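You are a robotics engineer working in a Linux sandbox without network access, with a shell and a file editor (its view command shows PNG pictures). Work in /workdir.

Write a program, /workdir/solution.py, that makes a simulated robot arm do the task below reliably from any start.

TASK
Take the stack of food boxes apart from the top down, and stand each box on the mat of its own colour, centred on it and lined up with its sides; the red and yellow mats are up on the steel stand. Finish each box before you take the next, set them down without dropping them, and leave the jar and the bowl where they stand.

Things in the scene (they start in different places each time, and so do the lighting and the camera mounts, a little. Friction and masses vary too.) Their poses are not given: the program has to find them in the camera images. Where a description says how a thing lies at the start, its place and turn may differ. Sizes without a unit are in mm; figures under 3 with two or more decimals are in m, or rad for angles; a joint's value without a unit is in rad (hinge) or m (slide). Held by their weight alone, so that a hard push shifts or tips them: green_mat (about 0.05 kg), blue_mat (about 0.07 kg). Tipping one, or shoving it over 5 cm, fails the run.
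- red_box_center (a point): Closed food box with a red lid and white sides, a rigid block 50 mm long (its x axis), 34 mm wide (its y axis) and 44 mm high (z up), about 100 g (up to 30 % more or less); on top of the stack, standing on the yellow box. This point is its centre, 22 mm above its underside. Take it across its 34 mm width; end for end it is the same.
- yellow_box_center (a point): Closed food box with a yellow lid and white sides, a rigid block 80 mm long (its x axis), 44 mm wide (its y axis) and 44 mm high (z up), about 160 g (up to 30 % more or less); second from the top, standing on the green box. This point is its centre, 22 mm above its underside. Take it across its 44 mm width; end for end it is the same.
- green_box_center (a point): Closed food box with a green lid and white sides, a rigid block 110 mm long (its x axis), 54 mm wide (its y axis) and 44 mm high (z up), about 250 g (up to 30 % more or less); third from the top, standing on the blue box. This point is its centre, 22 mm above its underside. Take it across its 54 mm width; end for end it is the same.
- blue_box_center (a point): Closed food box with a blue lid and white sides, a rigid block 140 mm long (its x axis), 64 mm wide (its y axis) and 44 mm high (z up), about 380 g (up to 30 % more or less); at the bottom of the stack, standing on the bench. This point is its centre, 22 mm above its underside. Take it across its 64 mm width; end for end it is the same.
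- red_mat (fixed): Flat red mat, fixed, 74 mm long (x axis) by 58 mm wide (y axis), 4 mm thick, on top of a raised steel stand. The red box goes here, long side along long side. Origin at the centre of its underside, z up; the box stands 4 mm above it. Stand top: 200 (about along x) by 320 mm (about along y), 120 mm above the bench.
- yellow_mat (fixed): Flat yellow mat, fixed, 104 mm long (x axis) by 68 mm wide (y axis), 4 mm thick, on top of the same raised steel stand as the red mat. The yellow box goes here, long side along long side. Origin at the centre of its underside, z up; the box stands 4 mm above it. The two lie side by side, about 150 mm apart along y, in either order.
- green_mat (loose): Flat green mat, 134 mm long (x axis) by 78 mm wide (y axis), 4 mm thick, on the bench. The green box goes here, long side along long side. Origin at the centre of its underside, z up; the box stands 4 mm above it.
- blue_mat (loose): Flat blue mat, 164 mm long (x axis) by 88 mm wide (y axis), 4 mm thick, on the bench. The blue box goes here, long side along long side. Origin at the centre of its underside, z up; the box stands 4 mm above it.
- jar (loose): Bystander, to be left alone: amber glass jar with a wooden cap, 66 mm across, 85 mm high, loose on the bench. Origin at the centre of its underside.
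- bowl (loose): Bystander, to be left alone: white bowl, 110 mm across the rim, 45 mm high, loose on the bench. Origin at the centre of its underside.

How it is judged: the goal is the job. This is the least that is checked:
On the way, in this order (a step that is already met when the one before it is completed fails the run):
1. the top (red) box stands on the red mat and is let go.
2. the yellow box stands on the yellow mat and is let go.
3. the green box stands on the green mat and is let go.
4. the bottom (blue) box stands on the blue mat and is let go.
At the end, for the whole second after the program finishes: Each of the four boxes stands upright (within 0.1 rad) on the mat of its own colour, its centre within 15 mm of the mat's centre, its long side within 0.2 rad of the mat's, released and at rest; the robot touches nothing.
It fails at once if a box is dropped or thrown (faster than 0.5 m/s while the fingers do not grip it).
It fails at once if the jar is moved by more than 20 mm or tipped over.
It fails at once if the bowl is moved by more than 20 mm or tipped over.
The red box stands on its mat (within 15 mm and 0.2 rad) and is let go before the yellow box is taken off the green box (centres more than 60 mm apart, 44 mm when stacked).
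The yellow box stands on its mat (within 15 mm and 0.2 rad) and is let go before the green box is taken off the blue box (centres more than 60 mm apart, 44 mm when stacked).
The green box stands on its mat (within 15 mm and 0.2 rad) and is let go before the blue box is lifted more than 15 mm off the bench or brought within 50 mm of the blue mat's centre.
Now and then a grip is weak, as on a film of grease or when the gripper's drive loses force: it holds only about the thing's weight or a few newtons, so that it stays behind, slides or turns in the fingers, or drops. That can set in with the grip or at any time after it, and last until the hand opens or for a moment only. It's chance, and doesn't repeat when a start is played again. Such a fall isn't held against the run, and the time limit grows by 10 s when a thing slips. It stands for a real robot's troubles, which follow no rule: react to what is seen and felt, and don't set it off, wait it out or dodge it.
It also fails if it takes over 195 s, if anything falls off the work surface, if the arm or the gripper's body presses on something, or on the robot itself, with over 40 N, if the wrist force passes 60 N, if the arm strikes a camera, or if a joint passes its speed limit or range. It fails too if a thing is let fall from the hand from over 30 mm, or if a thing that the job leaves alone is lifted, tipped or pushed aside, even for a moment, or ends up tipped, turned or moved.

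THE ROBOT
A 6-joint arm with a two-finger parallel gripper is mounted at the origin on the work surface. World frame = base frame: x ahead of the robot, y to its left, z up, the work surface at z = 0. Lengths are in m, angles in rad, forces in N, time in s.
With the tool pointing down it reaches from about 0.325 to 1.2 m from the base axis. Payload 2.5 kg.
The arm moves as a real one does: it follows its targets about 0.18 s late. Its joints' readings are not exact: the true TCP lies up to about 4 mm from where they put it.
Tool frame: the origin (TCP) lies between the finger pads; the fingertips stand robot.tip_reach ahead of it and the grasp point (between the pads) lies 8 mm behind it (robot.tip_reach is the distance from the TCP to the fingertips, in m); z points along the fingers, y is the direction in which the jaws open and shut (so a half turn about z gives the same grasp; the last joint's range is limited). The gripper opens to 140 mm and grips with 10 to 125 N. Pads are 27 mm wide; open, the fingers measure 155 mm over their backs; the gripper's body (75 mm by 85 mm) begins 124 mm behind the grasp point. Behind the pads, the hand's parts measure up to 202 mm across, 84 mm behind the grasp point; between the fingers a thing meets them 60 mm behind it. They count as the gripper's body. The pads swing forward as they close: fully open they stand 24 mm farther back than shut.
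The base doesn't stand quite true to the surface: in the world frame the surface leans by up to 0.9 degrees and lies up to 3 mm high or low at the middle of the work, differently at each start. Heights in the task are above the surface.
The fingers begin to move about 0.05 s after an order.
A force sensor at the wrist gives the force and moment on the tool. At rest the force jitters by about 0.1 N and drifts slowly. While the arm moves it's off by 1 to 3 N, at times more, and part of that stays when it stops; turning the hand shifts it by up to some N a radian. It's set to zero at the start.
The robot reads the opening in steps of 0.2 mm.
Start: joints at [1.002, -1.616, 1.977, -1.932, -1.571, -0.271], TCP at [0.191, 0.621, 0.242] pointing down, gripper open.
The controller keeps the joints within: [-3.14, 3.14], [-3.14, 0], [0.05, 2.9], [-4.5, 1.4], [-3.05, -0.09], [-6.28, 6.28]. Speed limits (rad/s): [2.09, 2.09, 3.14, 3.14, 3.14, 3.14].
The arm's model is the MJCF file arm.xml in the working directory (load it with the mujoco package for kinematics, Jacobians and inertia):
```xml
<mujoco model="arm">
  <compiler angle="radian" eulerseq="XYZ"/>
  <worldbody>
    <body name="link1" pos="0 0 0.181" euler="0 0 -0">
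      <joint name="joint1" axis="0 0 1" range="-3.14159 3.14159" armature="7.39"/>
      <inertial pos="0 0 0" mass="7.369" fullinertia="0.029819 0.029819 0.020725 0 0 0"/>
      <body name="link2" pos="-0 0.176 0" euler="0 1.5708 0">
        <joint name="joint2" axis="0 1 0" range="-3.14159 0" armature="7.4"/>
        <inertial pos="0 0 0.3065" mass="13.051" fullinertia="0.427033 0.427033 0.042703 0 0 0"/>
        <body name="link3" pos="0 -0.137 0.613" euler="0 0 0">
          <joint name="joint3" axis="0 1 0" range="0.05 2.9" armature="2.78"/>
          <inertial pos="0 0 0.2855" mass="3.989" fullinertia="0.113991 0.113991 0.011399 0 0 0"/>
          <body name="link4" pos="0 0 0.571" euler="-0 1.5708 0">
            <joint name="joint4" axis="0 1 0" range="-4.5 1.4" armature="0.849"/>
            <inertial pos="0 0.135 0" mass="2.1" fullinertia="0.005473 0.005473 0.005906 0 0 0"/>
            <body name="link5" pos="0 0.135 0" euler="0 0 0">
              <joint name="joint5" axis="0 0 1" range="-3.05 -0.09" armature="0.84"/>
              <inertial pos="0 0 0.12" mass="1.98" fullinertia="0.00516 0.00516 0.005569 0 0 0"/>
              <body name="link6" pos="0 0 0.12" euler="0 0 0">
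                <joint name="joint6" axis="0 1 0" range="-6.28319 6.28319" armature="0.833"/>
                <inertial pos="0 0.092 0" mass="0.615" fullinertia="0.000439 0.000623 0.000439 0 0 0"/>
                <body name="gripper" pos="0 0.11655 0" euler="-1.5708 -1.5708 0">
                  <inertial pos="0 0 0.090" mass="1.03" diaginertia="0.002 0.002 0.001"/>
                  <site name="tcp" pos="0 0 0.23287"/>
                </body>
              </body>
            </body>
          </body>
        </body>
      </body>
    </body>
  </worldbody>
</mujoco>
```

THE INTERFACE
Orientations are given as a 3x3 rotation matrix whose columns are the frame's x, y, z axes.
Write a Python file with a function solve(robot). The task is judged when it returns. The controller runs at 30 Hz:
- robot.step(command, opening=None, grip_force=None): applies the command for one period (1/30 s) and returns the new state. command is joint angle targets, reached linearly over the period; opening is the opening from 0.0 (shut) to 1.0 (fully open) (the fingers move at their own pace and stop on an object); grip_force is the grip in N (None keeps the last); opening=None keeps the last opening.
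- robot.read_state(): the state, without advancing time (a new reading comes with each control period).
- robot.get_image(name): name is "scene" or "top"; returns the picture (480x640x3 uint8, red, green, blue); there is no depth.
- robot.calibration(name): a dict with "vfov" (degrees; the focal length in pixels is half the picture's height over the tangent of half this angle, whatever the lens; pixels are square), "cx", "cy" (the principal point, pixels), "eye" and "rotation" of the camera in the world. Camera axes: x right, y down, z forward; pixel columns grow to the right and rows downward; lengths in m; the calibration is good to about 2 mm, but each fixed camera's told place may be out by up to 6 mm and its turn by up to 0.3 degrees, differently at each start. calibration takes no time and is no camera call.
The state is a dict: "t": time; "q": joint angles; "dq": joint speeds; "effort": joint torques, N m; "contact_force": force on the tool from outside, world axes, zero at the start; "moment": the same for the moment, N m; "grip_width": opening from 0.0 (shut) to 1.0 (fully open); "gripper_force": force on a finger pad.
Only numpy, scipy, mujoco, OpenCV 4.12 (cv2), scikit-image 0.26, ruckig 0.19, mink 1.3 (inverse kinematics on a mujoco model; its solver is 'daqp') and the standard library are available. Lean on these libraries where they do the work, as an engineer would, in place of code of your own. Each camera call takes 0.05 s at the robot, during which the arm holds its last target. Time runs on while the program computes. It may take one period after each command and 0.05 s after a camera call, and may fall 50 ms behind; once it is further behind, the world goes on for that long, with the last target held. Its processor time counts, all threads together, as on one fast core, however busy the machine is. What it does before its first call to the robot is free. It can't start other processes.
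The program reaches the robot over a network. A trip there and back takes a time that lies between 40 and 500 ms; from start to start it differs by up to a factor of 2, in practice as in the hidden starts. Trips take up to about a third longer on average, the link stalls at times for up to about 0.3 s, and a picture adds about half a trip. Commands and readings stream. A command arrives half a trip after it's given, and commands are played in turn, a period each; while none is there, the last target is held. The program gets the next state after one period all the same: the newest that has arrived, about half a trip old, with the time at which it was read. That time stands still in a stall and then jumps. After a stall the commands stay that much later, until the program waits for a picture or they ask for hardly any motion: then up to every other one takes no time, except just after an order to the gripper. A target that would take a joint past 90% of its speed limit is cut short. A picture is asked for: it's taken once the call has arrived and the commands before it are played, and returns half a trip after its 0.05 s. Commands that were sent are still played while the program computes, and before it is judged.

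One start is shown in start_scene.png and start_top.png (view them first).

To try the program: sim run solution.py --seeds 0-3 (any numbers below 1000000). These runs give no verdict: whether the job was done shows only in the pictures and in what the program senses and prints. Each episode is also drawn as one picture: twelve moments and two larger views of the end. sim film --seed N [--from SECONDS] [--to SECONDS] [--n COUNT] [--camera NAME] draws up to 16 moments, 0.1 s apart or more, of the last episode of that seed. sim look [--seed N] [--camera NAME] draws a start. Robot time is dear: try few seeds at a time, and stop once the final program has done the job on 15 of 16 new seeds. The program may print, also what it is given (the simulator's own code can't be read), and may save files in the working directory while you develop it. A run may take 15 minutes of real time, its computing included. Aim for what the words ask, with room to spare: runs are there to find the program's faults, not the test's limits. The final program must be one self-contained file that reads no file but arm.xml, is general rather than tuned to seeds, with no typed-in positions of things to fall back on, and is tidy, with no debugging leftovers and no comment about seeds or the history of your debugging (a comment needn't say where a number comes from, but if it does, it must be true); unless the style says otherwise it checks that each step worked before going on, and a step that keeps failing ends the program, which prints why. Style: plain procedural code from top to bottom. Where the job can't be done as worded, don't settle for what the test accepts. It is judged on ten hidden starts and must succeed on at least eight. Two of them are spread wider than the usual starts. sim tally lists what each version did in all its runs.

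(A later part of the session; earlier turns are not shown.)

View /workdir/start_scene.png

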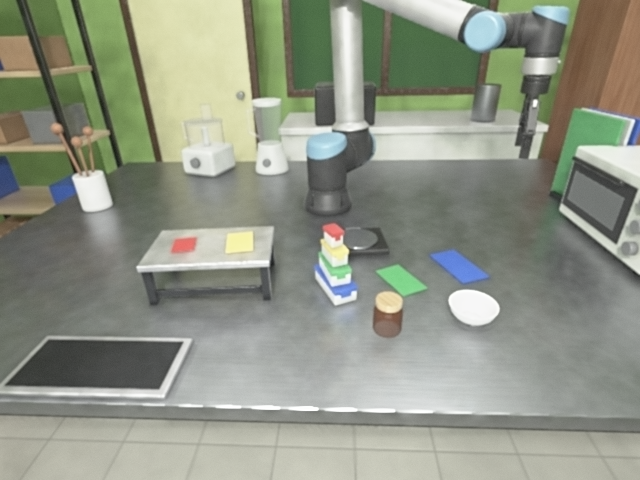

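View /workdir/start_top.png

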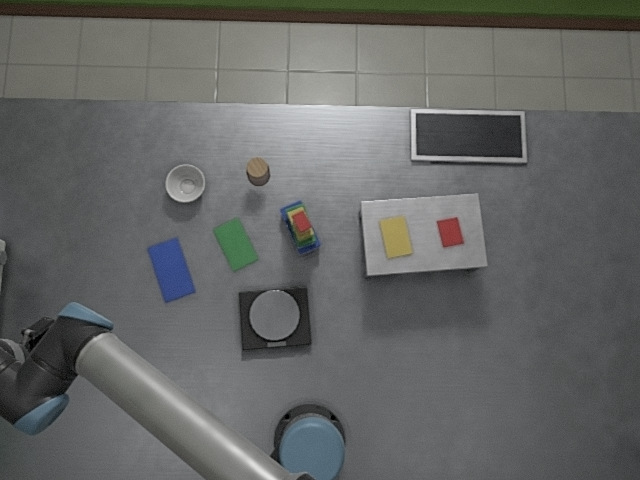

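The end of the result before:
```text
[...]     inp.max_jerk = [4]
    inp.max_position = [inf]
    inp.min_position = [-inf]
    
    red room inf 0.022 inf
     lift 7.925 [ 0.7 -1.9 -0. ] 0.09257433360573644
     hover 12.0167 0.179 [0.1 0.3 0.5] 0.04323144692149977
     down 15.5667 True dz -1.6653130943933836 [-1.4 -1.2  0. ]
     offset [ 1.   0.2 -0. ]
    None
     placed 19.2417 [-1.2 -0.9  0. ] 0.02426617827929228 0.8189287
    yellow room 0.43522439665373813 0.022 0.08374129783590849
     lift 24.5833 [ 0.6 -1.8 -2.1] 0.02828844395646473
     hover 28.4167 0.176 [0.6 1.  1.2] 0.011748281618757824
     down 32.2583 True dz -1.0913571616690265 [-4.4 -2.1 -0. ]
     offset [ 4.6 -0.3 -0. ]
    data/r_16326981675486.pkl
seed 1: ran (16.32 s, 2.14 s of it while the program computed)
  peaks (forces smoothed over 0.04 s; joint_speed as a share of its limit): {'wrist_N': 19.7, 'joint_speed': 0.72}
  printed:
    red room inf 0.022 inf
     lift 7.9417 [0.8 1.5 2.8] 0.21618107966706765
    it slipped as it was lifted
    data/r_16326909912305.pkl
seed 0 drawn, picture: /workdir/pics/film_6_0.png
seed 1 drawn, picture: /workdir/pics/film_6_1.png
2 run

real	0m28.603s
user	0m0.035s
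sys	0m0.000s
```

```bash
cd /workdir; python3 -c "import matplotlib; print(matplotlib.__version__)"; cat > an.py <<'E'
import pickle,sys,numpy as np,mujoco
m=mujoco.MjModel.from_xml_path('arm.xml');d=mujoco.MjData(m)
def fk(q): d.qpos[:]=q; mujoco.mj_kinematics(m,d); return d.site_xpos[0].copy()*1000
L=pickle.load(open(sys.argv[1],'rb')); np.set_printoptions(precision=1,suppress=True,linewidth=170)
k=int(sys.argv[4]) if len(sys.argv)>4 else 1
for q,o,s in L['steps'][::k]:
    if float(sys.argv[2])<s['t']<float(sys.argv[3]):
        c=fk(q);a=fk(s['q']); print(f"{s['t']:.2f} cmdz {c[2]:.1f} z {a[2]:.1f}",(a-c)[:2],'F',s['contact_force'],'M',s['moment']*100,f"o {o*140:.0f} w {s['grip_width']*140:.1f} gf {s['gripper_force']:.1f}")
E
python3 an.py data/r_16326981675486.pkl 5.8 8.3 2; python3 an.py data/r_16326981675486.pkl 12 16.3 2;  python3 an.py data/r_16326981675486.pkl 30.3 33; echo; python3 an.py data/r_16326909912305.pkl 6 13 3
```

View /workdir/pics/film_6_0.png

```text
5.90 cmdz 168.6 z 202.9 [ 0.3 -0.2] F [ 1.  -1.   0.9] M [-4.6 -5.8 -2.5] o 78 w 78.1 gf 0.0
5.96 cmdz 163.2 z 199.2 [ 0.4 -0.2] F [ 1.2 -0.4  0.7] M [-2.9 -4.5 -1. ] o 78 w 78.1 gf 0.0
6.03 cmdz 159.7 z 193.5 [ 0.3 -0.1] F [ 1.  -0.4  0.7] M [-1.2 -5.  -1.3] o 78 w 78.1 gf 0.0
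6.10 cmdz 157.9 z 186.2 [ 0.3 -0.1] F [ 1.2 -0.2  0.5] M [-4.3 -5.3 -0.1] o 78 w 78.1 gf 0.0
6.16 cmdz 157.5 z 180.1 [ 0.2 -0.1] F [ 0.7 -0.5  0.2] M [-0.8 -6.3 -0.6] o 78 w 78.1 gf 0.0
6.22 cmdz 157.5 z 173.4 [ 0.1 -0.1] F [ 0.6 -1.1 -0.3] M [-3.8 -4.2 -0.6] o 78 w 78.1 gf 0.0
6.29 cmdz 157.5 z 167.6 [ 0.  -0.1] F [ 0.6 -1.1 -0.2] M [-2.2 -5.  -0.8] o 78 w 78.1 gf 0.0
6.37 cmdz 157.5 z 162.8 [-0.1 -0.1] F [ 0.8 -0.8 -0.6] M [-4.7 -5.5 -1.1] o 78 w 78.1 gf 0.0
6.43 cmdz 157.5 z 160.1 [-0.1 -0. ] F [ 0.7 -0.6 -0.4] M [-2.8 -4.4 -1.8] o 78 w 78.1 gf 0.0
6.48 cmdz 157.5 z 159.0 [-0.1 -0. ] F [ 0.8 -0.6 -0.2] M [-1.5 -5.4 -1.7] o 0 w 78.1 gf 0.0
6.55 cmdz 157.5 z 158.2 [-0.1 -0. ] F [ 0.9 -0.7 -0.1] M [-2.3 -5.2  0. ] o 0 w 78.1 gf 0.0
6.62 cmdz 157.5 z 157.8 [-0. -0.] F [ 1.  -0.4  0. ] M [-4.8 -5.4  0.4] o 0 w 78.1 gf 0.0
6.69 cmdz 157.5 z 157.6 [-0. -0.] F [ 1.  -0.5  0.1] M [-3.  -5.4 -1.4] o 0 w 78.1 gf 0.0
6.77 cmdz 157.5 z 157.6 [-0. -0.] F [ 1.  -0.6 -0.1] M [-3.1 -4.9 -0.9] o 0 w 66.0 gf 0.0
6.82 cmdz 157.5 z 157.5 [-0. -0.] F [ 1.1 -0.5 -0.1] M [-4.3 -5.7 -0.2] o 0 w 53.5 gf 0.0
6.87 cmdz 157.5 z 157.5 [-0.  0.] F [ 0.2  0.3 -0.1] M [ 9.   8.3 -0.6] o 0 w 41.0 gf 0.0
6.96 cmdz 157.5 z 157.8 [0.2 0. ] F [ 1.7 -0.6  1.7] M [ -5.5 -26.4  -1.5] o 0 w 32.9 gf 39.3
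7.02 cmdz 157.5 z 157.8 [0.2 0. ] F [ 1.3 -0.6  2.5] M [ -4.4 -17.4   0.1] o 0 w 32.9 gf 39.3
7.08 cmdz 158.2 z 157.8 [0.2 0. ] F [ 1.5 -0.7  2.3] M [ -5.3 -15.    0.1] o 0 w 32.9 gf 39.3
7.16 cmdz 160.4 z 157.8 [0.2 0. ] F [ 1.3 -0.6  2.5] M [ -4.2 -14.4   0.2] o 0 w 32.9 gf 39.3
7.22 cmdz 164.4 z 157.8 [0.2 0.1] F [ 1.3 -0.6  2.5] M [ -5.  -13.8  -1.5] o 0 w 32.9 gf 39.3
7.30 cmdz 169.6 z 157.8 [0.2 0.1] F [ 1.4 -0.6  2.4] M [ -5.2 -17.4  -0.9] o 0 w 32.9 gf 39.3
7.37 cmdz 174.9 z 157.8 [0.1 0.1] F [ 1.3 -0.4 -0. ] M [ -1.1 -14.2  -1.6] o 0 w 32.9 gf 39.1
7.43 cmdz 179.1 z 158.1 [-0.2  0.1] F [ 0.9 -0.5 -1.2] M [-2.7 -3.   0.1] o 0 w 32.9 gf 39.0
7.47 cmdz 181.6 z 158.9 [-0.3  0.1] F [ 1.  -0.4 -1.4] M [-2.2 -5.4 -0.5] o 0 w 32.9 gf 39.0
7.56 cmdz 182.5 z 162.1 [-0.3  0.1] F [ 1.2 -0.4 -1.5] M [-0.8 -5.3 -0.2] o 0 w 32.9 gf 39.0
7.62 cmdz 182.5 z 166.0 [-0.2  0. ] F [ 0.8 -0.5 -1.6] M [-2.6 -6.4 -1. ] o 0 w 32.9 gf 39.0
7.70 cmdz 182.5 z 171.1 [-0.1  0. ] F [ 0.9 -0.4 -1. ] M [-1.9 -5.6 -1.6] o 0 w 32.9 gf 39.0
7.76 cmdz 182.5 z 174.9 [-0.  0.] F [ 0.9 -0.3 -0.3] M [-2.1 -4.7 -1.3] o 0 w 32.9 gf 39.0
7.83 cmdz 182.5 z 178.6 [0.1 0. ] F [ 1.  -0.4 -0.3] M [-3.9 -7.3 -0.5] o 0 w 32.9 gf 39.0
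7.89 cmdz 182.5 z 180.4 [0.1 0. ] F [ 1.2 -0.4 -0.3] M [-3.5 -6.  -1.9] o 0 w 32.9 gf 39.0
12.02 cmdz 178.7 z 178.6 [0.5 3.5] F [ 1.2 -2.2 -1.2] M [-19.1  -3.5  -2.1] o 0 w 32.9 gf 39.0
12.48 cmdz 178.7 z 178.6 [0.  0.2] F [ 1.3 -1.2 -0.7] M [-6.  -6.4 -1.6] o 0 w 32.9 gf 39.0
12.55 cmdz 178.7 z 178.6 [0.1 0.4] F [ 1.3 -1.2 -0.7] M [-4.9 -8.2 -0.7] o 0 w 32.9 gf 39.0
12.63 cmdz 178.6 z 178.6 [0.1 0.4] F [ 1.3 -1.1 -0.6] M [-5.7 -8.5 -1.8] o 0 w 32.9 gf 39.0
12.70 cmdz 178.0 z 178.6 [0.1 0.3] F [ 1.4 -1.1 -0.9] M [-4.1 -6.1 -1.8] o 0 w 32.9 gf 39.0
12.73 cmdz 175.8 z 178.6 [0.1 0.3] F [ 1.2 -1.1 -0.9] M [-6.3 -7.7 -1.8] o 0 w 32.9 gf 39.0
12.79 cmdz 171.8 z 178.6 [0.1 0.2] F [ 1.4 -1.  -0.8] M [-7.2 -6.4 -0.5] o 0 w 32.9 gf 39.0
12.90 cmdz 166.6 z 178.6 [0.1 0. ] F [ 1.4 -1.  -0.7] M [-6.3 -6.3 -1.7] o 0 w 32.9 gf 39.0
12.95 cmdz 161.3 z 178.4 [ 0.1 -0. ] F [ 1.2 -1.2 -0.5] M [-5.8 -7.1  0.1] o 0 w 32.9 gf 39.0
13.01 cmdz 157.0 z 177.7 [ 0.1 -0.1] F [ 1.5 -1.5 -0.3] M [-6.9 -8.9 -0.9] o 0 w 32.9 gf 39.0
13.09 cmdz 154.6 z 175.2 [ 0.1 -0.2] F [ 1.5 -1.1 -0.3] M [-7.5 -7.6 -0.6] o 0 w 32.9 gf 39.0
13.16 cmdz 153.7 z 171.8 [ 0.1 -0.1] F [ 1.4 -1.3 -0.8] M [-4.9 -6.9 -0.8] o 0 w 32.9 gf 39.0
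13.23 cmdz 153.7 z 167.9 [ 0.1 -0.1] F [ 1.4 -1.2 -0.8] M [-6.8 -7.7 -0.5] o 0 w 32.9 gf 39.0
13.28 cmdz 153.7 z 165.5 [ 0.1 -0.1] F [ 1.1 -1.1 -1.2] M [-7.3 -7.3 -1.2] o 0 w 32.9 gf 39.0
13.37 cmdz 153.7 z 160.2 [0. 0.] F [ 1.3 -1.1 -1.2] M [-6.3 -6.9 -1.9] o 0 w 32.9 gf 39.0
13.42 cmdz 153.7 z 157.9 [-0.   0.1] F [ 1.4 -1.  -1.1] M [-6.  -5.1 -2.3] o 0 w 32.9 gf 39.0
13.50 cmdz 153.7 z 155.4 [-0.1  0.2] F [ 1.2 -1.2 -1.2] M [-6.2 -7.1 -2.5] o 0 w 32.9 gf 39.0
13.57 cmdz 153.7 z 154.4 [-0.1  0.1] F [ 1.1 -1.2 -1. ] M [-6.  -6.5 -3.4] o 0 w 32.9 gf 39.0
13.62 cmdz 153.7 z 154.0 [-0.1  0.1] F [ 1.2 -1.4 -0.9] M [-6.8 -7.5 -0.8] o 0 w 32.9 gf 39.0
13.69 cmdz 153.3 z 153.8 [-0.   0.1] F [ 1.4 -1.2 -0.6] M [-6.6 -6.3 -0.5] o 0 w 32.9 gf 39.0
13.73 cmdz 152.5 z 153.7 [-0.   0.1] F [ 1.4 -1.3 -0.7] M [-7.4 -7.4 -0.8] o 0 w 32.9 gf 39.0
13.81 cmdz 151.7 z 153.6 [-0.   0.1] F [ 1.2 -1.3 -0.8] M [-7.3 -7.3 -1.4] o 0 w 32.9 gf 39.0
13.89 cmdz 150.9 z 153.6 [-0.  0.] F [ 1.4 -1.3 -0.9] M [-4.8 -6.5 -1.2] o 0 w 32.9 gf 39.0
13.97 cmdz 150.1 z 153.5 [-0.  0.] F [ 1.2 -1.4 -0.5] M [-6.9 -7.5 -1.2] o 0 w 32.9 gf 39.0
14.03 cmdz 149.3 z 153.1 [0. 0.] F [ 1.2 -1.2 -0.6] M [-5.6 -6.2 -1.9] o 0 w 32.9 gf 39.0
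14.09 cmdz 148.7 z 152.5 [-0.  0.] F [ 1.2 -1.3 -0.7] M [-5.6 -7.9 -2.9] o 0 w 32.9 gf 39.0
14.13 cmdz 148.0 z 152.1 [0. 0.] F [ 1.3 -1.2 -0.8] M [-5.1 -6.9 -1.5] o 0 w 32.9 gf 39.0
14.20 cmdz 147.5 z 151.4 [-0.  0.] F [ 1.4 -1.2 -0.7] M [-6.7 -6.7 -1.2] o 0 w 32.9 gf 39.0
14.29 cmdz 146.8 z 150.3 [-0.  0.] F [ 1.3 -1.1 -0.7] M [-6.7 -7.5 -2.7] o 0 w 32.9 gf 39.0
14.36 cmdz 146.0 z 149.6 [-0.  0.] F [ 1.2 -1.4 -0.9] M [-6.4 -7.5 -0.4] o 0 w 32.9 gf 39.0
14.43 cmdz 145.2 z 148.9 [-0.  0.] F [ 1.3 -1.3 -0.9] M [-5.  -7.9 -1. ] o 0 w 32.9 gf 39.0
14.49 cmdz 144.4 z 148.3 [-0.  0.] F [ 1.4 -1.2 -0.7] M [-6.5 -7.7  0.2] o 0 w 32.9 gf 39.0
14.56 cmdz 143.8 z 147.6 [-0.  0.] F [ 1.3 -1.5 -0.6] M [-7.7 -6.2 -0.8] o 0 w 32.9 gf 39.0
14.62 cmdz 143.1 z 146.9 [-0.  0.] F [ 1.3 -1.5 -0.9] M [-6.8 -7.8 -3.1] o 0 w 32.9 gf 39.0
14.70 cmdz 142.4 z 146.2 [-0.  0.] F [ 1.4 -1.4 -0.7] M [-7.5 -7.1 -1.3] o 0 w 32.9 gf 39.0
14.77 cmdz 141.6 z 145.4 [-0.  0.] F [ 1.4 -1.2 -0.6] M [-6.2 -6.2  0.6] o 0 w 32.9 gf 39.0
14.83 cmdz 140.9 z 144.7 [-0.  0.] F [ 1.1 -1.3 -0.9] M [-7.  -5.8 -1.7] o 0 w 32.9 gf 39.0
14.88 cmdz 140.2 z 144.2 [-0.  0.] F [ 1.2 -1.5 -0.9] M [-6.3 -7.9 -1.5] o 0 w 32.9 gf 39.0
14.97 cmdz 140.1 z 143.8 [ 0.1 -0.3] F [-0.8  2.1 14.2] M [130.4  59.9  -2.1] o 0 w 32.9 gf 40.3
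15.02 cmdz 140.7 z 143.8 [ 0.3 -0.6] F [-1.7  3.1 20.2] M [179.7  84.7  -1.9] o 0 w 32.9 gf 40.8
15.06 cmdz 142.2 z 143.7 [ 0.4 -0.8] F [-2.1  4.6 25.7] M [225.3 105.4  -3.7] o 0 w 32.9 gf 41.2
15.13 cmdz 143.6 z 143.6 [ 0.6 -1.3] F [-3.4  6.3 35.3] M [305.2 142.4   0.5] o 0 w 32.9 gf 42.0
15.23 cmdz 144.0 z 143.5 [ 0.9 -1.8] F [-3.7  7.  41.9] M [355.8 162.1  -3.1] o 0 w 32.9 gf 42.5
15.30 cmdz 144.0 z 143.6 [ 0.9 -1.8] F [-1.7  3.9 33.4] M [229.   91.4  -3.5] o 0 w 32.9 gf 41.8
15.36 cmdz 144.0 z 143.7 [ 0.9 -1.7] F [ 3.3 -3.9 15.9] M [-72.6 -70.1  -6.8] o 0 w 32.9 gf 40.2
15.41 cmdz 144.0 z 143.9 [ 0.7 -1.4] F [ 2.9 -4.1  8.6] M [-88.4 -53.2  -2.4] o 0 w 32.9 gf 39.7
15.50 cmdz 144.0 z 143.9 [ 0.3 -0.6] F [ 1.8 -2.4  2.7] M [-34.9 -21.3  -0.8] o 0 w 32.9 gf 39.3
15.57 cmdz 144.0 z 144.0 [ 0.1 -0.3] F [ 1.6 -1.9  1. ] M [-22.5 -14.   -1.9] o 0 w 32.9 gf 39.1
15.92 cmdz 144.0 z 144.0 [ 0. -0.] F [ 1.4 -1.6 -0.2] M [-12.6 -10.6  -1.2] o 54 w 32.9 gf 39.0
15.98 cmdz 144.0 z 144.0 [ 0. -0.] F [ 1.5 -1.4 -0.2] M [-12.9 -10.2  -1.9] o 54 w 32.9 gf 39.0
16.06 cmdz 144.0 z 144.0 [ 0. -0.] F [ 1.6 -1.6 -0.3] M [-12.6  -9.2  -3.4] o 54 w 32.9 gf 39.0
16.13 cmdz 144.0 z 144.0 [-0.  0.] F [ 1.3 -1.3 -0.1] M [-4.3 -4.5 -0.7] o 54 w 36.9 gf 0.0
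16.19 cmdz 144.0 z 144.0 [-0.  0.] F [ 1.6 -1.2  0. ] M [-6.6 -6.7 -1.5] o 54 w 51.0 gf 0.0
16.26 cmdz 144.0 z 144.0 [0. 0.] F [ 1.4 -1.2  0. ] M [-6.4 -5.9 -1.7] o 54 w 54.1 gf 0.0
30.33 cmdz 154.4 z 154.5 [-0.1  0.1] F [ 1.1 -2.1 -1.5] M [-9.3 -8.1 -2. ] o 0 w 42.7 gf 40.7
30.37 cmdz 154.0 z 154.4 [-0.1  0.1] F [ 1.2 -2.1 -1.5] M [-10.1  -6.6  -1.6] o 0 w 42.7 gf 40.7
30.40 cmdz 153.6 z 154.4 [-0.1  0.1] F [ 1.3 -2.  -1.5] M [-8.4 -6.9 -3.6] o 0 w 42.7 gf 40.7
30.41 cmdz 153.2 z 154.3 [-0.1  0.1] F [ 1.3 -2.1 -1.6] M [-10.9  -7.3  -2.7] o 0 w 42.7 gf 40.7
30.44 cmdz 152.8 z 154.3 [-0.1  0.1] F [ 1.3 -2.1 -1.5] M [-9.7 -6.4 -2.2] o 0 w 42.7 gf 40.7
30.49 cmdz 152.4 z 154.3 [-0.1  0.1] F [ 1.3 -2.  -1.4] M [-9.4 -7.7 -3.2] o 0 w 42.7 gf 40.7
30.52 cmdz 152.0 z 154.3 [-0.1  0.1] F [ 1.3 -2.1 -1.6] M [-9.7 -7.8 -2.7] o 0 w 42.7 gf 40.7
30.57 cmdz 151.6 z 154.3 [-0.1  0.1] F [ 1.2 -2.2 -1.6] M [-9.9 -7.2 -3.2] o 0 w 42.7 gf 40.7
30.61 cmdz 151.2 z 154.3 [-0.1  0.1] F [ 1.3 -2.1 -1.5] M [-9.4 -6.9 -3.1] o 0 w 42.7 gf 40.7
30.64 cmdz 150.8 z 154.2 [-0.1  0.1] F [ 1.3 -2.1 -1.5] M [-9.1 -7.5 -2. ] o 0 w 42.7 gf 40.7
30.68 cmdz 150.4 z 154.1 [-0.   0.1] F [ 1.3 -2.2 -1.5] M [-8.6 -7.4 -1.8] o 0 w 42.7 gf 40.7
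30.72 cmdz 150.0 z 153.9 [-0.   0.1] F [ 1.  -1.9 -1.5] M [-8.6 -7.7 -3.3] o 0 w 42.7 gf 40.7
30.75 cmdz 149.8 z 153.6 [-0.   0.1] F [ 1.  -1.9 -1.4] M [-9.7 -8.5 -0.9] o 0 w 42.7 gf 40.7
30.77 cmdz 149.5 z 153.4 [-0.   0.1] F [ 1.1 -2.  -1.5] M [-10.2  -6.7  -1.8] o 0 w 42.7 gf 40.7
30.77 cmdz 149.4 z 153.4 [-0.   0.1] F [ 1.1 -2.  -1.5] M [-10.2  -6.7  -1.8] o 0 w 42.7 gf 40.7
30.79 cmdz 149.4 z 153.2 [-0.   0.1] F [ 1.2 -1.9 -1.4] M [-9.5 -8.  -1.8] o 0 w 42.7 gf 40.7
30.82 cmdz 149.2 z 152.9 [-0.   0.1] F [ 1.4 -2.1 -1.4] M [-7.3 -8.1 -1.8] o 0 w 42.7 gf 40.7
30.88 cmdz 148.8 z 152.3 [-0.1  0.1] F [ 1.2 -2.1 -1.5] M [-8.8 -6.8 -2.2] o 0 w 42.7 gf 40.7
30.91 cmdz 148.4 z 151.9 [-0.1  0.1] F [ 1.1 -2.2 -1.4] M [-9.3 -6.1 -2.9] o 0 w 42.7 gf 40.7
30.98 cmdz 148.0 z 151.2 [-0.1  0.1] F [ 1.  -2.2 -1.4] M [-9.4 -6.9 -2.3] o 0 w 42.7 gf 40.7
31.00 cmdz 147.6 z 150.9 [-0.1  0.1] F [ 1.1 -2.1 -1.4] M [-8.9 -7.  -2.2] o 0 w 42.7 gf 40.7
31.03 cmdz 147.2 z 150.5 [-0.1  0.1] F [ 1.1 -2.2 -1.7] M [-11.3  -6.5  -2.5] o 0 w 42.7 gf 40.7
31.08 cmdz 146.8 z 150.1 [-0.1  0.1] F [ 1.3 -2.2 -1.7] M [-8.8 -7.6 -3.2] o 0 w 42.7 gf 40.7
31.12 cmdz 146.4 z 149.8 [-0.1  0.1] F [ 1.2 -2.2 -1.8] M [-8.5 -7.5 -2.1] o 0 w 42.7 gf 40.7
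31.14 cmdz 146.0 z 149.7 [-0.1  0.1] F [ 1.2 -2.  -1.5] M [-10.5  -8.2  -2.6] o 0 w 42.7 gf 40.7
31.15 cmdz 145.6 z 149.6 [-0.1  0.1] F [ 1.2 -2.1 -1.4] M [-10.   -8.6  -2.7] o 0 w 42.7 gf 40.7
31.18 cmdz 145.5 z 149.4 [-0.1  0.1] F [ 1.2 -2.1 -1.5] M [-11.3  -8.3  -2.1] o 0 w 42.7 gf 40.7
31.25 cmdz 145.3 z 148.8 [-0.1  0.1] F [ 1.5 -2.  -1.8] M [-9.3 -8.4 -2.5] o 0 w 42.7 gf 40.7
31.28 cmdz 144.9 z 148.5 [-0.1  0.1] F [ 1.3 -1.9 -1.6] M [-10.3  -8.   -2.7] o 0 w 42.7 gf 40.7
31.28 cmdz 144.5 z 148.5 [-0.1  0.1] F [ 1.3 -1.9 -1.6] M [-10.3  -8.   -2.7] o 0 w 42.7 gf 40.7
31.29 cmdz 144.5 z 148.4 [-0.1  0.1] F [ 1.2 -1.9 -1.8] M [-9.8 -8.  -1.9] o 0 w 42.7 gf 40.7
31.32 cmdz 144.4 z 148.1 [-0.1  0.1] F [ 1.3 -2.1 -1.6] M [-8.3 -8.3 -1.6] o 0 w 42.7 gf 40.7
31.36 cmdz 144.0 z 147.7 [-0.1  0.1] F [ 1.3 -2.1 -1.5] M [-9.8 -8.  -2.1] o 0 w 42.7 gf 40.7
31.43 cmdz 143.7 z 146.8 [-0.1  0.1] F [ 1.2 -2.3 -1.5] M [-8.8 -5.2 -2.7] o 0 w 42.7 gf 40.7
31.46 cmdz 143.3 z 146.6 [-0.1  0.1] F [ 1.1 -2.  -1.4] M [-8.2 -8.1 -2.4] o 0 w 42.7 gf 40.7
31.49 cmdz 142.9 z 146.2 [-0.1  0.1] F [ 1.1 -2.1 -1.4] M [-10.1  -6.7  -2.1] o 0 w 42.7 gf 40.7
31.54 cmdz 142.5 z 145.6 [-0.1  0.1] F [ 1.3 -2.  -1.4] M [-9.2 -6.7 -1.8] o 0 w 42.7 gf 40.7
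31.57 cmdz 142.1 z 145.3 [-0.1  0.1] F [ 1.1 -2.2 -1.6] M [-9.4 -7.1 -2.8] o 0 w 42.7 gf 40.7
31.58 cmdz 141.7 z 145.2 [-0.1  0.1] F [ 1.2 -2.1 -1. ] M [-12.  -10.6  -3.7] o 0 w 42.7 gf 40.7
31.62 cmdz 141.3 z 145.1 [-0.  0.] F [-0.7 -0.2  7.1] M [78.1 54.2  1.8] o 0 w 42.7 gf 41.4
31.65 cmdz 141.3 z 145.1 [ 0.1 -0.1] F [-0.9  0.1  9. ] M [95.7 64.4  1. ] o 0 w 42.7 gf 41.6
31.71 cmdz 141.4 z 145.0 [ 0.2 -0.3] F [-2.2  1.5 14.9] M [151.   99.3   1.7] o 0 w 42.7 gf 42.1
31.73 cmdz 141.9 z 145.0 [ 0.3 -0.4] F [-2.5  2.2 18.4] M [177.1 117.8   2.1] o 0 w 42.7 gf 42.4
31.77 cmdz 142.6 z 144.9 [ 0.4 -0.5] F [-3.3  3.1 22.6] M [214.6 143.2   2.3] o 0 w 42.7 gf 42.8
31.82 cmdz 143.5 z 144.8 [ 0.6 -0.8] F [-4.2  4.1 28.8] M [267.1 179.8   3.5] o 0 w 42.7 gf 43.3
31.82 cmdz 144.3 z 144.8 [ 0.6 -0.8] F [-4.2  4.1 28.8] M [267.1 179.8   3.5] o 0 w 42.7 gf 43.3
31.82 cmdz 144.9 z 144.8 [ 0.6 -0.7] F [-4.2  4.1 28.8] M [267.1 179.8   3.5] o 0 w 42.7 gf 43.3
31.82 cmdz 145.2 z 144.8 [ 0.6 -0.7] F [-4.2  4.1 28.8] M [267.1 179.8   3.5] o 0 w 42.7 gf 43.3
31.82 cmdz 145.3 z 144.8 [ 0.6 -0.7] F [-4.2  4.1 28.8] M [267.1 179.8   3.5] o 0 w 42.7 gf 43.3
31.82 cmdz 145.3 z 144.8 [ 0.6 -0.7] F [-4.2  4.1 28.8] M [267.1 179.8   3.5] o 0 w 42.7 gf 43.3
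32.02 cmdz 145.3 z 144.6 [ 1.2 -1.6] F [-9.3  8.7 47.7] M [444.4 342.4   5.5] o 0 w 42.7 gf 44.8
32.05 cmdz 145.3 z 144.6 [ 1.2 -1.6] F [-8.6  7.8 45.9] M [416.2 316.6   2. ] o 0 w 42.7 gf 44.8
32.08 cmdz 145.3 z 144.6 [ 1.2 -1.6] F [-8.1  7.4 44.7] M [397.3 303.3   2.6] o 0 w 42.7 gf 44.7
32.12 cmdz 145.3 z 144.6 [ 1.2 -1.6] F [-7.9  7.1 44.1] M [384.1 291.8   2.9] o 0 w 42.7 gf 44.7
32.15 cmdz 145.3 z 144.6 [ 1.2 -1.6] F [-6.8  6.  41.8] M [348.1 261.3   3.7] o 0 w 42.7 gf 44.5
32.18 cmdz 145.3 z 144.6 [ 1.2 -1.6] F [-3.5  2.6 33.9] M [221.3 156.8   2.2] o 0 w 42.7 gf 43.7
32.22 cmdz 145.3 z 144.7 [ 1.1 -1.5] F [ 1.3 -2.2 22.1] M [37.2  5.  -3.2] o 0 w 42.7 gf 42.7
32.24 cmdz 145.3 z 144.8 [ 1.1 -1.5] F [ 5.  -6.  13.2] M [-110.5 -112.1   -4.4] o 0 w 42.7 gf 41.9
32.26 cmdz 145.3 z 144.8 [ 1.1 -1.4] F [ 4.2 -5.4 10.9] M [-92.7 -82.8  -4.5] o 0 w 42.7 gf 41.7

6.07 cmdz 155.8 z 182.7 [ 0.3 -0.1] F [-1.5  0.4  0.7] M [ 0.9 -1.3 -1.1] o 78 w 78.1 gf 0.0
6.17 cmdz 153.7 z 171.6 [ 0.2 -0.1] F [-1.9  0.7  0. ] M [-0.4 -2.6 -1.5] o 78 w 78.1 gf 0.0
6.28 cmdz 153.6 z 162.4 [0. 0.] F [-1.7  0.8 -0.6] M [-0.  -1.9 -2.8] o 78 w 78.1 gf 0.0
6.38 cmdz 153.6 z 157.4 [-0.1  0. ] F [-2.   1.  -0.5] M [ 0.6 -3.2 -1.6] o 78 w 78.1 gf 0.0
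6.47 cmdz 153.6 z 154.8 [-0.1  0.1] F [-1.5  0.8 -0.2] M [-0.2 -1.9 -0.5] o 78 w 78.1 gf 0.0
6.58 cmdz 153.6 z 154.0 [-0.1  0. ] F [-1.8  0.9  0.1] M [-0.7 -2.  -1.5] o 0 w 78.1 gf 0.0
6.67 cmdz 153.6 z 153.7 [-0.  0.] F [-1.6  0.7 -0.1] M [ 0.7  0.2 -1.7] o 0 w 77.1 gf 0.0
6.78 cmdz 153.6 z 153.6 [-0.  0.] F [-1.6  0.8  0. ] M [ 0.7 -1.7 -1. ] o 0 w 53.5 gf 0.0
6.85 cmdz 153.6 z 153.6 [ 0. -0.] F [-1.2  1.3  0.2] M [ 7.6 -9.1 -4.1] o 0 w 34.8 gf 0.0
6.94 cmdz 153.6 z 153.9 [ 0.2 -0.1] F [-1.   1.   2.4] M [  3.2 -14.2  -1.2] o 0 w 32.7 gf 40.1
7.08 cmdz 153.8 z 153.9 [ 0.2 -0.1] F [-1.2  0.9  3. ] M [ -1.4 -13.9   1.5] o 0 w 32.7 gf 40.1
7.18 cmdz 156.5 z 153.9 [ 0.2 -0.1] F [-1.3  0.7  2.7] M [ -1.2 -13.   -1. ] o 0 w 32.7 gf 40.0
7.28 cmdz 163.0 z 153.9 [ 0. -0.] F [-1.6  0.6 -1.1] M [-1.6 -0.7 -3.1] o 0 w 33.1 gf 28.0
7.36 cmdz 171.0 z 154.6 [-0.3  0.1] F [-2.1  0.7 -1.2] M [-0.1 -1.5 -3. ] o 0 w 33.1 gf 27.5
7.47 cmdz 176.7 z 158.6 [-0.3  0.1] F [-1.6  0.5 -1.1] M [ 1.8 -0.6 -1.6] o 0 w 33.1 gf 27.4
7.58 cmdz 178.5 z 165.5 [-0.2  0.1] F [-1.9  0.7 -1. ] M [ 2.1 -0.5 -1.6] o 0 w 33.1 gf 27.4
7.67 cmdz 178.6 z 171.4 [-0.  0.] F [-1.8  0.1 -0.7] M [-0.5 -0.4 -2.1] o 0 w 33.1 gf 27.4
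7.78 cmdz 178.6 z 176.0 [ 0.1 -0. ] F [-1.7  0.7 -0.4] M [-0.3 -0.7 -2.4] o 0 w 33.1 gf 27.4
7.88 cmdz 178.6 z 177.7 [ 0. -0.] F [-1.7  0.8 -0.9] M [ 1.6 -0.8 -1.1] o 0 w 33.1 gf 27.4
8.23 cmdz 178.6 z 178.5 [-0.1  0. ] F [-1.6  0.8 -1.1] M [-0.3 -1.8 -1.3] o 0 w 33.1 gf 27.4
8.38 cmdz 178.6 z 178.5 [-0.1  0.1] F [-1.8  0.8 -1. ] M [-0.1 -0.4 -2. ] o 0 w 33.1 gf 27.4
8.47 cmdz 178.6 z 178.5 [0.  0.4] F [-1.6  0.6 -1. ] M [-0.1 -1.3 -2.1] o 0 w 33.1 gf 27.4
8.57 cmdz 178.6 z 178.5 [0.1 0.7] F [-1.5  0.5 -1.1] M [-1.6 -4.4 -3.1] o 0 w 33.1 gf 27.4
8.65 cmdz 178.6 z 178.5 [0.3 1.1] F [-1.5  0.5 -1.1] M [ 0.6 -3.4 -3.6] o 0 w 33.1 gf 27.5
8.78 cmdz 178.6 z 178.5 [0.4 1. ] F [-1.3  0.4 -1.1] M [ 6.9  2.2 -0.9] o 0 w 33.1 gf 27.5
8.87 cmdz 178.6 z 178.4 [0.4 0.9] F [-1.9  0.5 -0.9] M [18.8 15.2 -2.8] o 0 w 33.1 gf 27.4
8.93 cmdz 178.6 z 178.3 [0.2 0.7] F [-2.3  1.1 -1.5] M [28.2 24.8 -3.7] o 0 w 33.1 gf 27.4
9.07 cmdz 177.9 z 178.2 [-0.1  0.4] F [-2.3  1.4 -1.3] M [39.9 38.4 -3. ] o 0 w 33.1 gf 27.4
9.17 cmdz 173.9 z 178.3 [-0.1  0.3] F [-2.3  1.  -1.2] M [43.4 41.5 -3.4] o 0 w 33.1 gf 27.4
9.27 cmdz 167.2 z 178.2 [-0.1  0.2] F [-1.8  1.2 -0.9] M [41.9 38.2 -2.4] o 0 w 33.1 gf 27.4
9.35 cmdz 161.3 z 177.0 [0.1 0.1] F [-2.   0.8 -0.5] M [40.  39.8 -3.8] o 0 w 33.1 gf 27.4
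9.47 cmdz 159.1 z 172.2 [0.1 0. ] F [-1.9  1.1 -0.8] M [41.9 39.1 -2.5] o 0 w 33.1 gf 27.4
9.55 cmdz 159.0 z 167.5 [0. 0.] F [-1.7  1.2 -1.1] M [42.4 38.5 -1.5] o 0 w 33.1 gf 27.4
9.68 cmdz 159.0 z 161.8 [-0.1  0.1] F [-1.6  1.  -1.6] M [43.5 40.4 -1.2] o 0 w 33.1 gf 27.4
9.73 cmdz 159.0 z 160.4 [-0.2  0.1] F [-1.8  0.9 -1.2] M [44.  38.9 -2.1] o 0 w 33.1 gf 27.4
9.88 cmdz 159.0 z 159.2 [-0.1  0.1] F [-1.9  1.  -1. ] M [42.3 40.  -2.8] o 0 w 33.1 gf 27.4
9.97 cmdz 157.8 z 159.0 [-0.1  0. ] F [-2.   0.9 -1.1] M [42.5 38.8 -3.7] o 0 w 33.1 gf 27.4
10.07 cmdz 156.6 z 158.9 [-0.1  0. ] F [-1.9  1.  -1.1] M [42.5 38.6 -2.9] o 0 w 33.1 gf 27.4
10.16 cmdz 155.4 z 158.6 [-0.  0.] F [-1.9  0.7 -0.9] M [42.6 38.3 -2.1] o 0 w 33.1 gf 27.4
10.27 cmdz 154.2 z 157.6 [-0.  0.] F [-1.7  0.8 -1. ] M [43.5 38.8 -2.4] o 0 w 33.1 gf 27.4
10.37 cmdz 153.0 z 156.8 [ 0.2 -0.1] F [-1.8 -0.3  2.3] M [-13.8  25.6  -7.9] o 0 w 33.1 gf 27.4
10.47 cmdz 152.0 z 155.7 [ 0.3 -0.2] F [-1.6 -0.3  2.5] M [-17.2  19.1  -5.8] o 0 w 33.3 gf 27.4
10.57 cmdz 150.8 z 154.5 [ 0.3 -0.2] F [-1.6 -0.1  2.3] M [-15.3  15.5  -6.1] o 0 w 33.3 gf 27.4
10.64 cmdz 149.9 z 153.7 [ 0.3 -0.2] F [-1.5 -0.5  2.4] M [-16.   15.   -6.1] o 0 w 33.3 gf 27.4
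10.76 cmdz 148.7 z 152.4 [ 0.3 -0.2] F [-1.6 -0.   2.3] M [-8.4  9.4 -3.4] o 0 w 33.3 gf 27.4
10.87 cmdz 147.5 z 151.2 [ 0.3 -0.2] F [-1.6  0.   2.4] M [-9.1  9.3 -3.7] o 0 w 33.3 gf 27.5
10.97 cmdz 146.4 z 150.2 [ 0.3 -0.2] F [-1.3  0.   2.7] M [-8.1  7.7 -3.1] o 0 w 33.3 gf 27.4
11.06 cmdz 145.2 z 149.1 [ 0.3 -0.2] F [-1.4 -0.   2.5] M [-5.4  7.4 -3.3] o 0 w 33.3 gf 27.5
11.16 cmdz 144.2 z 148.0 [ 0.3 -0.2] F [-1.2  0.   2.1] M [-3.9  6.  -3.8] o 0 w 33.3 gf 27.5
11.28 cmdz 143.0 z 146.6 [ 0.3 -0.2] F [-1.3  0.2  2.3] M [-1.   2.4 -2.4] o 0 w 33.3 gf 27.4
11.37 cmdz 143.0 z 145.7 [ 0.3 -0.2] F [-1.7  0.4  5.8] M [-10.4   9.7  -3.1] o 0 w 33.5 gf 28.7
11.46 cmdz 143.2 z 145.3 [ 0.8 -0.4] F [-3.   1.5 15.1] M [-18.6  14.7  -7.1] o 0 w 33.5 gf 28.7
11.56 cmdz 144.8 z 145.1 [ 1.3 -0.7] F [-3.   1.6 19.3] M [-38.5  -1.4  -6.7] o 0 w 33.6 gf 28.1
11.68 cmdz 145.6 z 145.1 [ 1.4 -0.8] F [-2.   0.9 17.7] M [-48.9 -27.5  -2.9] o 0 w 33.6 gf 27.3
11.74 cmdz 145.6 z 145.3 [ 1.3 -0.7] F [-0.9  0.5 12.3] M [-35.3 -40.5   1.1] o 54 w 33.6 gf 24.4
11.87 cmdz 145.6 z 145.6 [ 0.6 -0.3] F [-1.7  0.8  4. ] M [15.6 10.3 -2.4] o 54 w 33.6 gf 19.5
11.97 cmdz 145.6 z 145.5 [ 0.1 -0.1] F [-1.7  0.7 -0.1] M [36.7 33.9 -3.8] o 54 w 52.7 gf 0.0
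12.07 cmdz 145.6 z 145.5 [ 0. -0.] F [-1.7  0.6 -0.1] M [35.8 34.5 -2.2] o 54 w 54.1 gf 0.0
12.16 cmdz 146.1 z 145.6 [-0. -0.] F [-1.7  0.9 -0. ] M [35.9 33.8 -1.8] o 54 w 54.1 gf 0.0
12.27 cmdz 152.8 z 145.6 [-0. -0.] F [-1.8  0.8 -0.2] M [34.5 33.2 -4.2] o 54 w 54.1 gf 0.0
12.35 cmdz 169.5 z 145.7 [-0.2  0. ] F [-1.6  0.7 -0.3] M [37.2 33.8 -3.4] o 54 w 54.1 gf 0.0
12.47 cmdz 194.9 z 148.2 [-0.5  0.1] F [-2.   1.1 -0.9] M [39.4 39.1 -4.3] o 54 w 54.1 gf 0.0
12.57 cmdz 221.3 z 156.5 [-0.7  0.1] F [-1.7  1.  -1.3] M [40.8 36.1 -3.1] o 54 w 54.1 gf 0.0
12.65 cmdz 239.9 z 169.7 [-0.6  0.1] F [-1.7  0.9 -0.8] M [39.6 34.9 -1.7] o 54 w 54.1 gf 0.0
12.75 cmdz 248.5 z 192.0 [-0.1 -0.1] F [-2.4  0.1  0.3] M [36.9 34.5 -0.5] o 54 w 54.1 gf 0.0
12.87 cmdz 249.6 z 219.1 [ 0.5 -0.3] F [-1.3  0.7  0.6] M [34.1 29.8 -0.9] o 54 w 54.1 gf 0.0
12.96 cmdz 249.7 z 235.0 [-0.1 -2.6] F [-1.5  1.2  1.8] M [34.2 30.6 -1.5] o 54 w 54.1 gf 0.0
Traceback (most recent call last):
  File "<string>", line 1, in <module>
    import matplotlib; print(matplotlib.__version__)
    ^^^^^^^^^^^^^^^^^
ModuleNotFoundError: No module named 'matplotlib'
```

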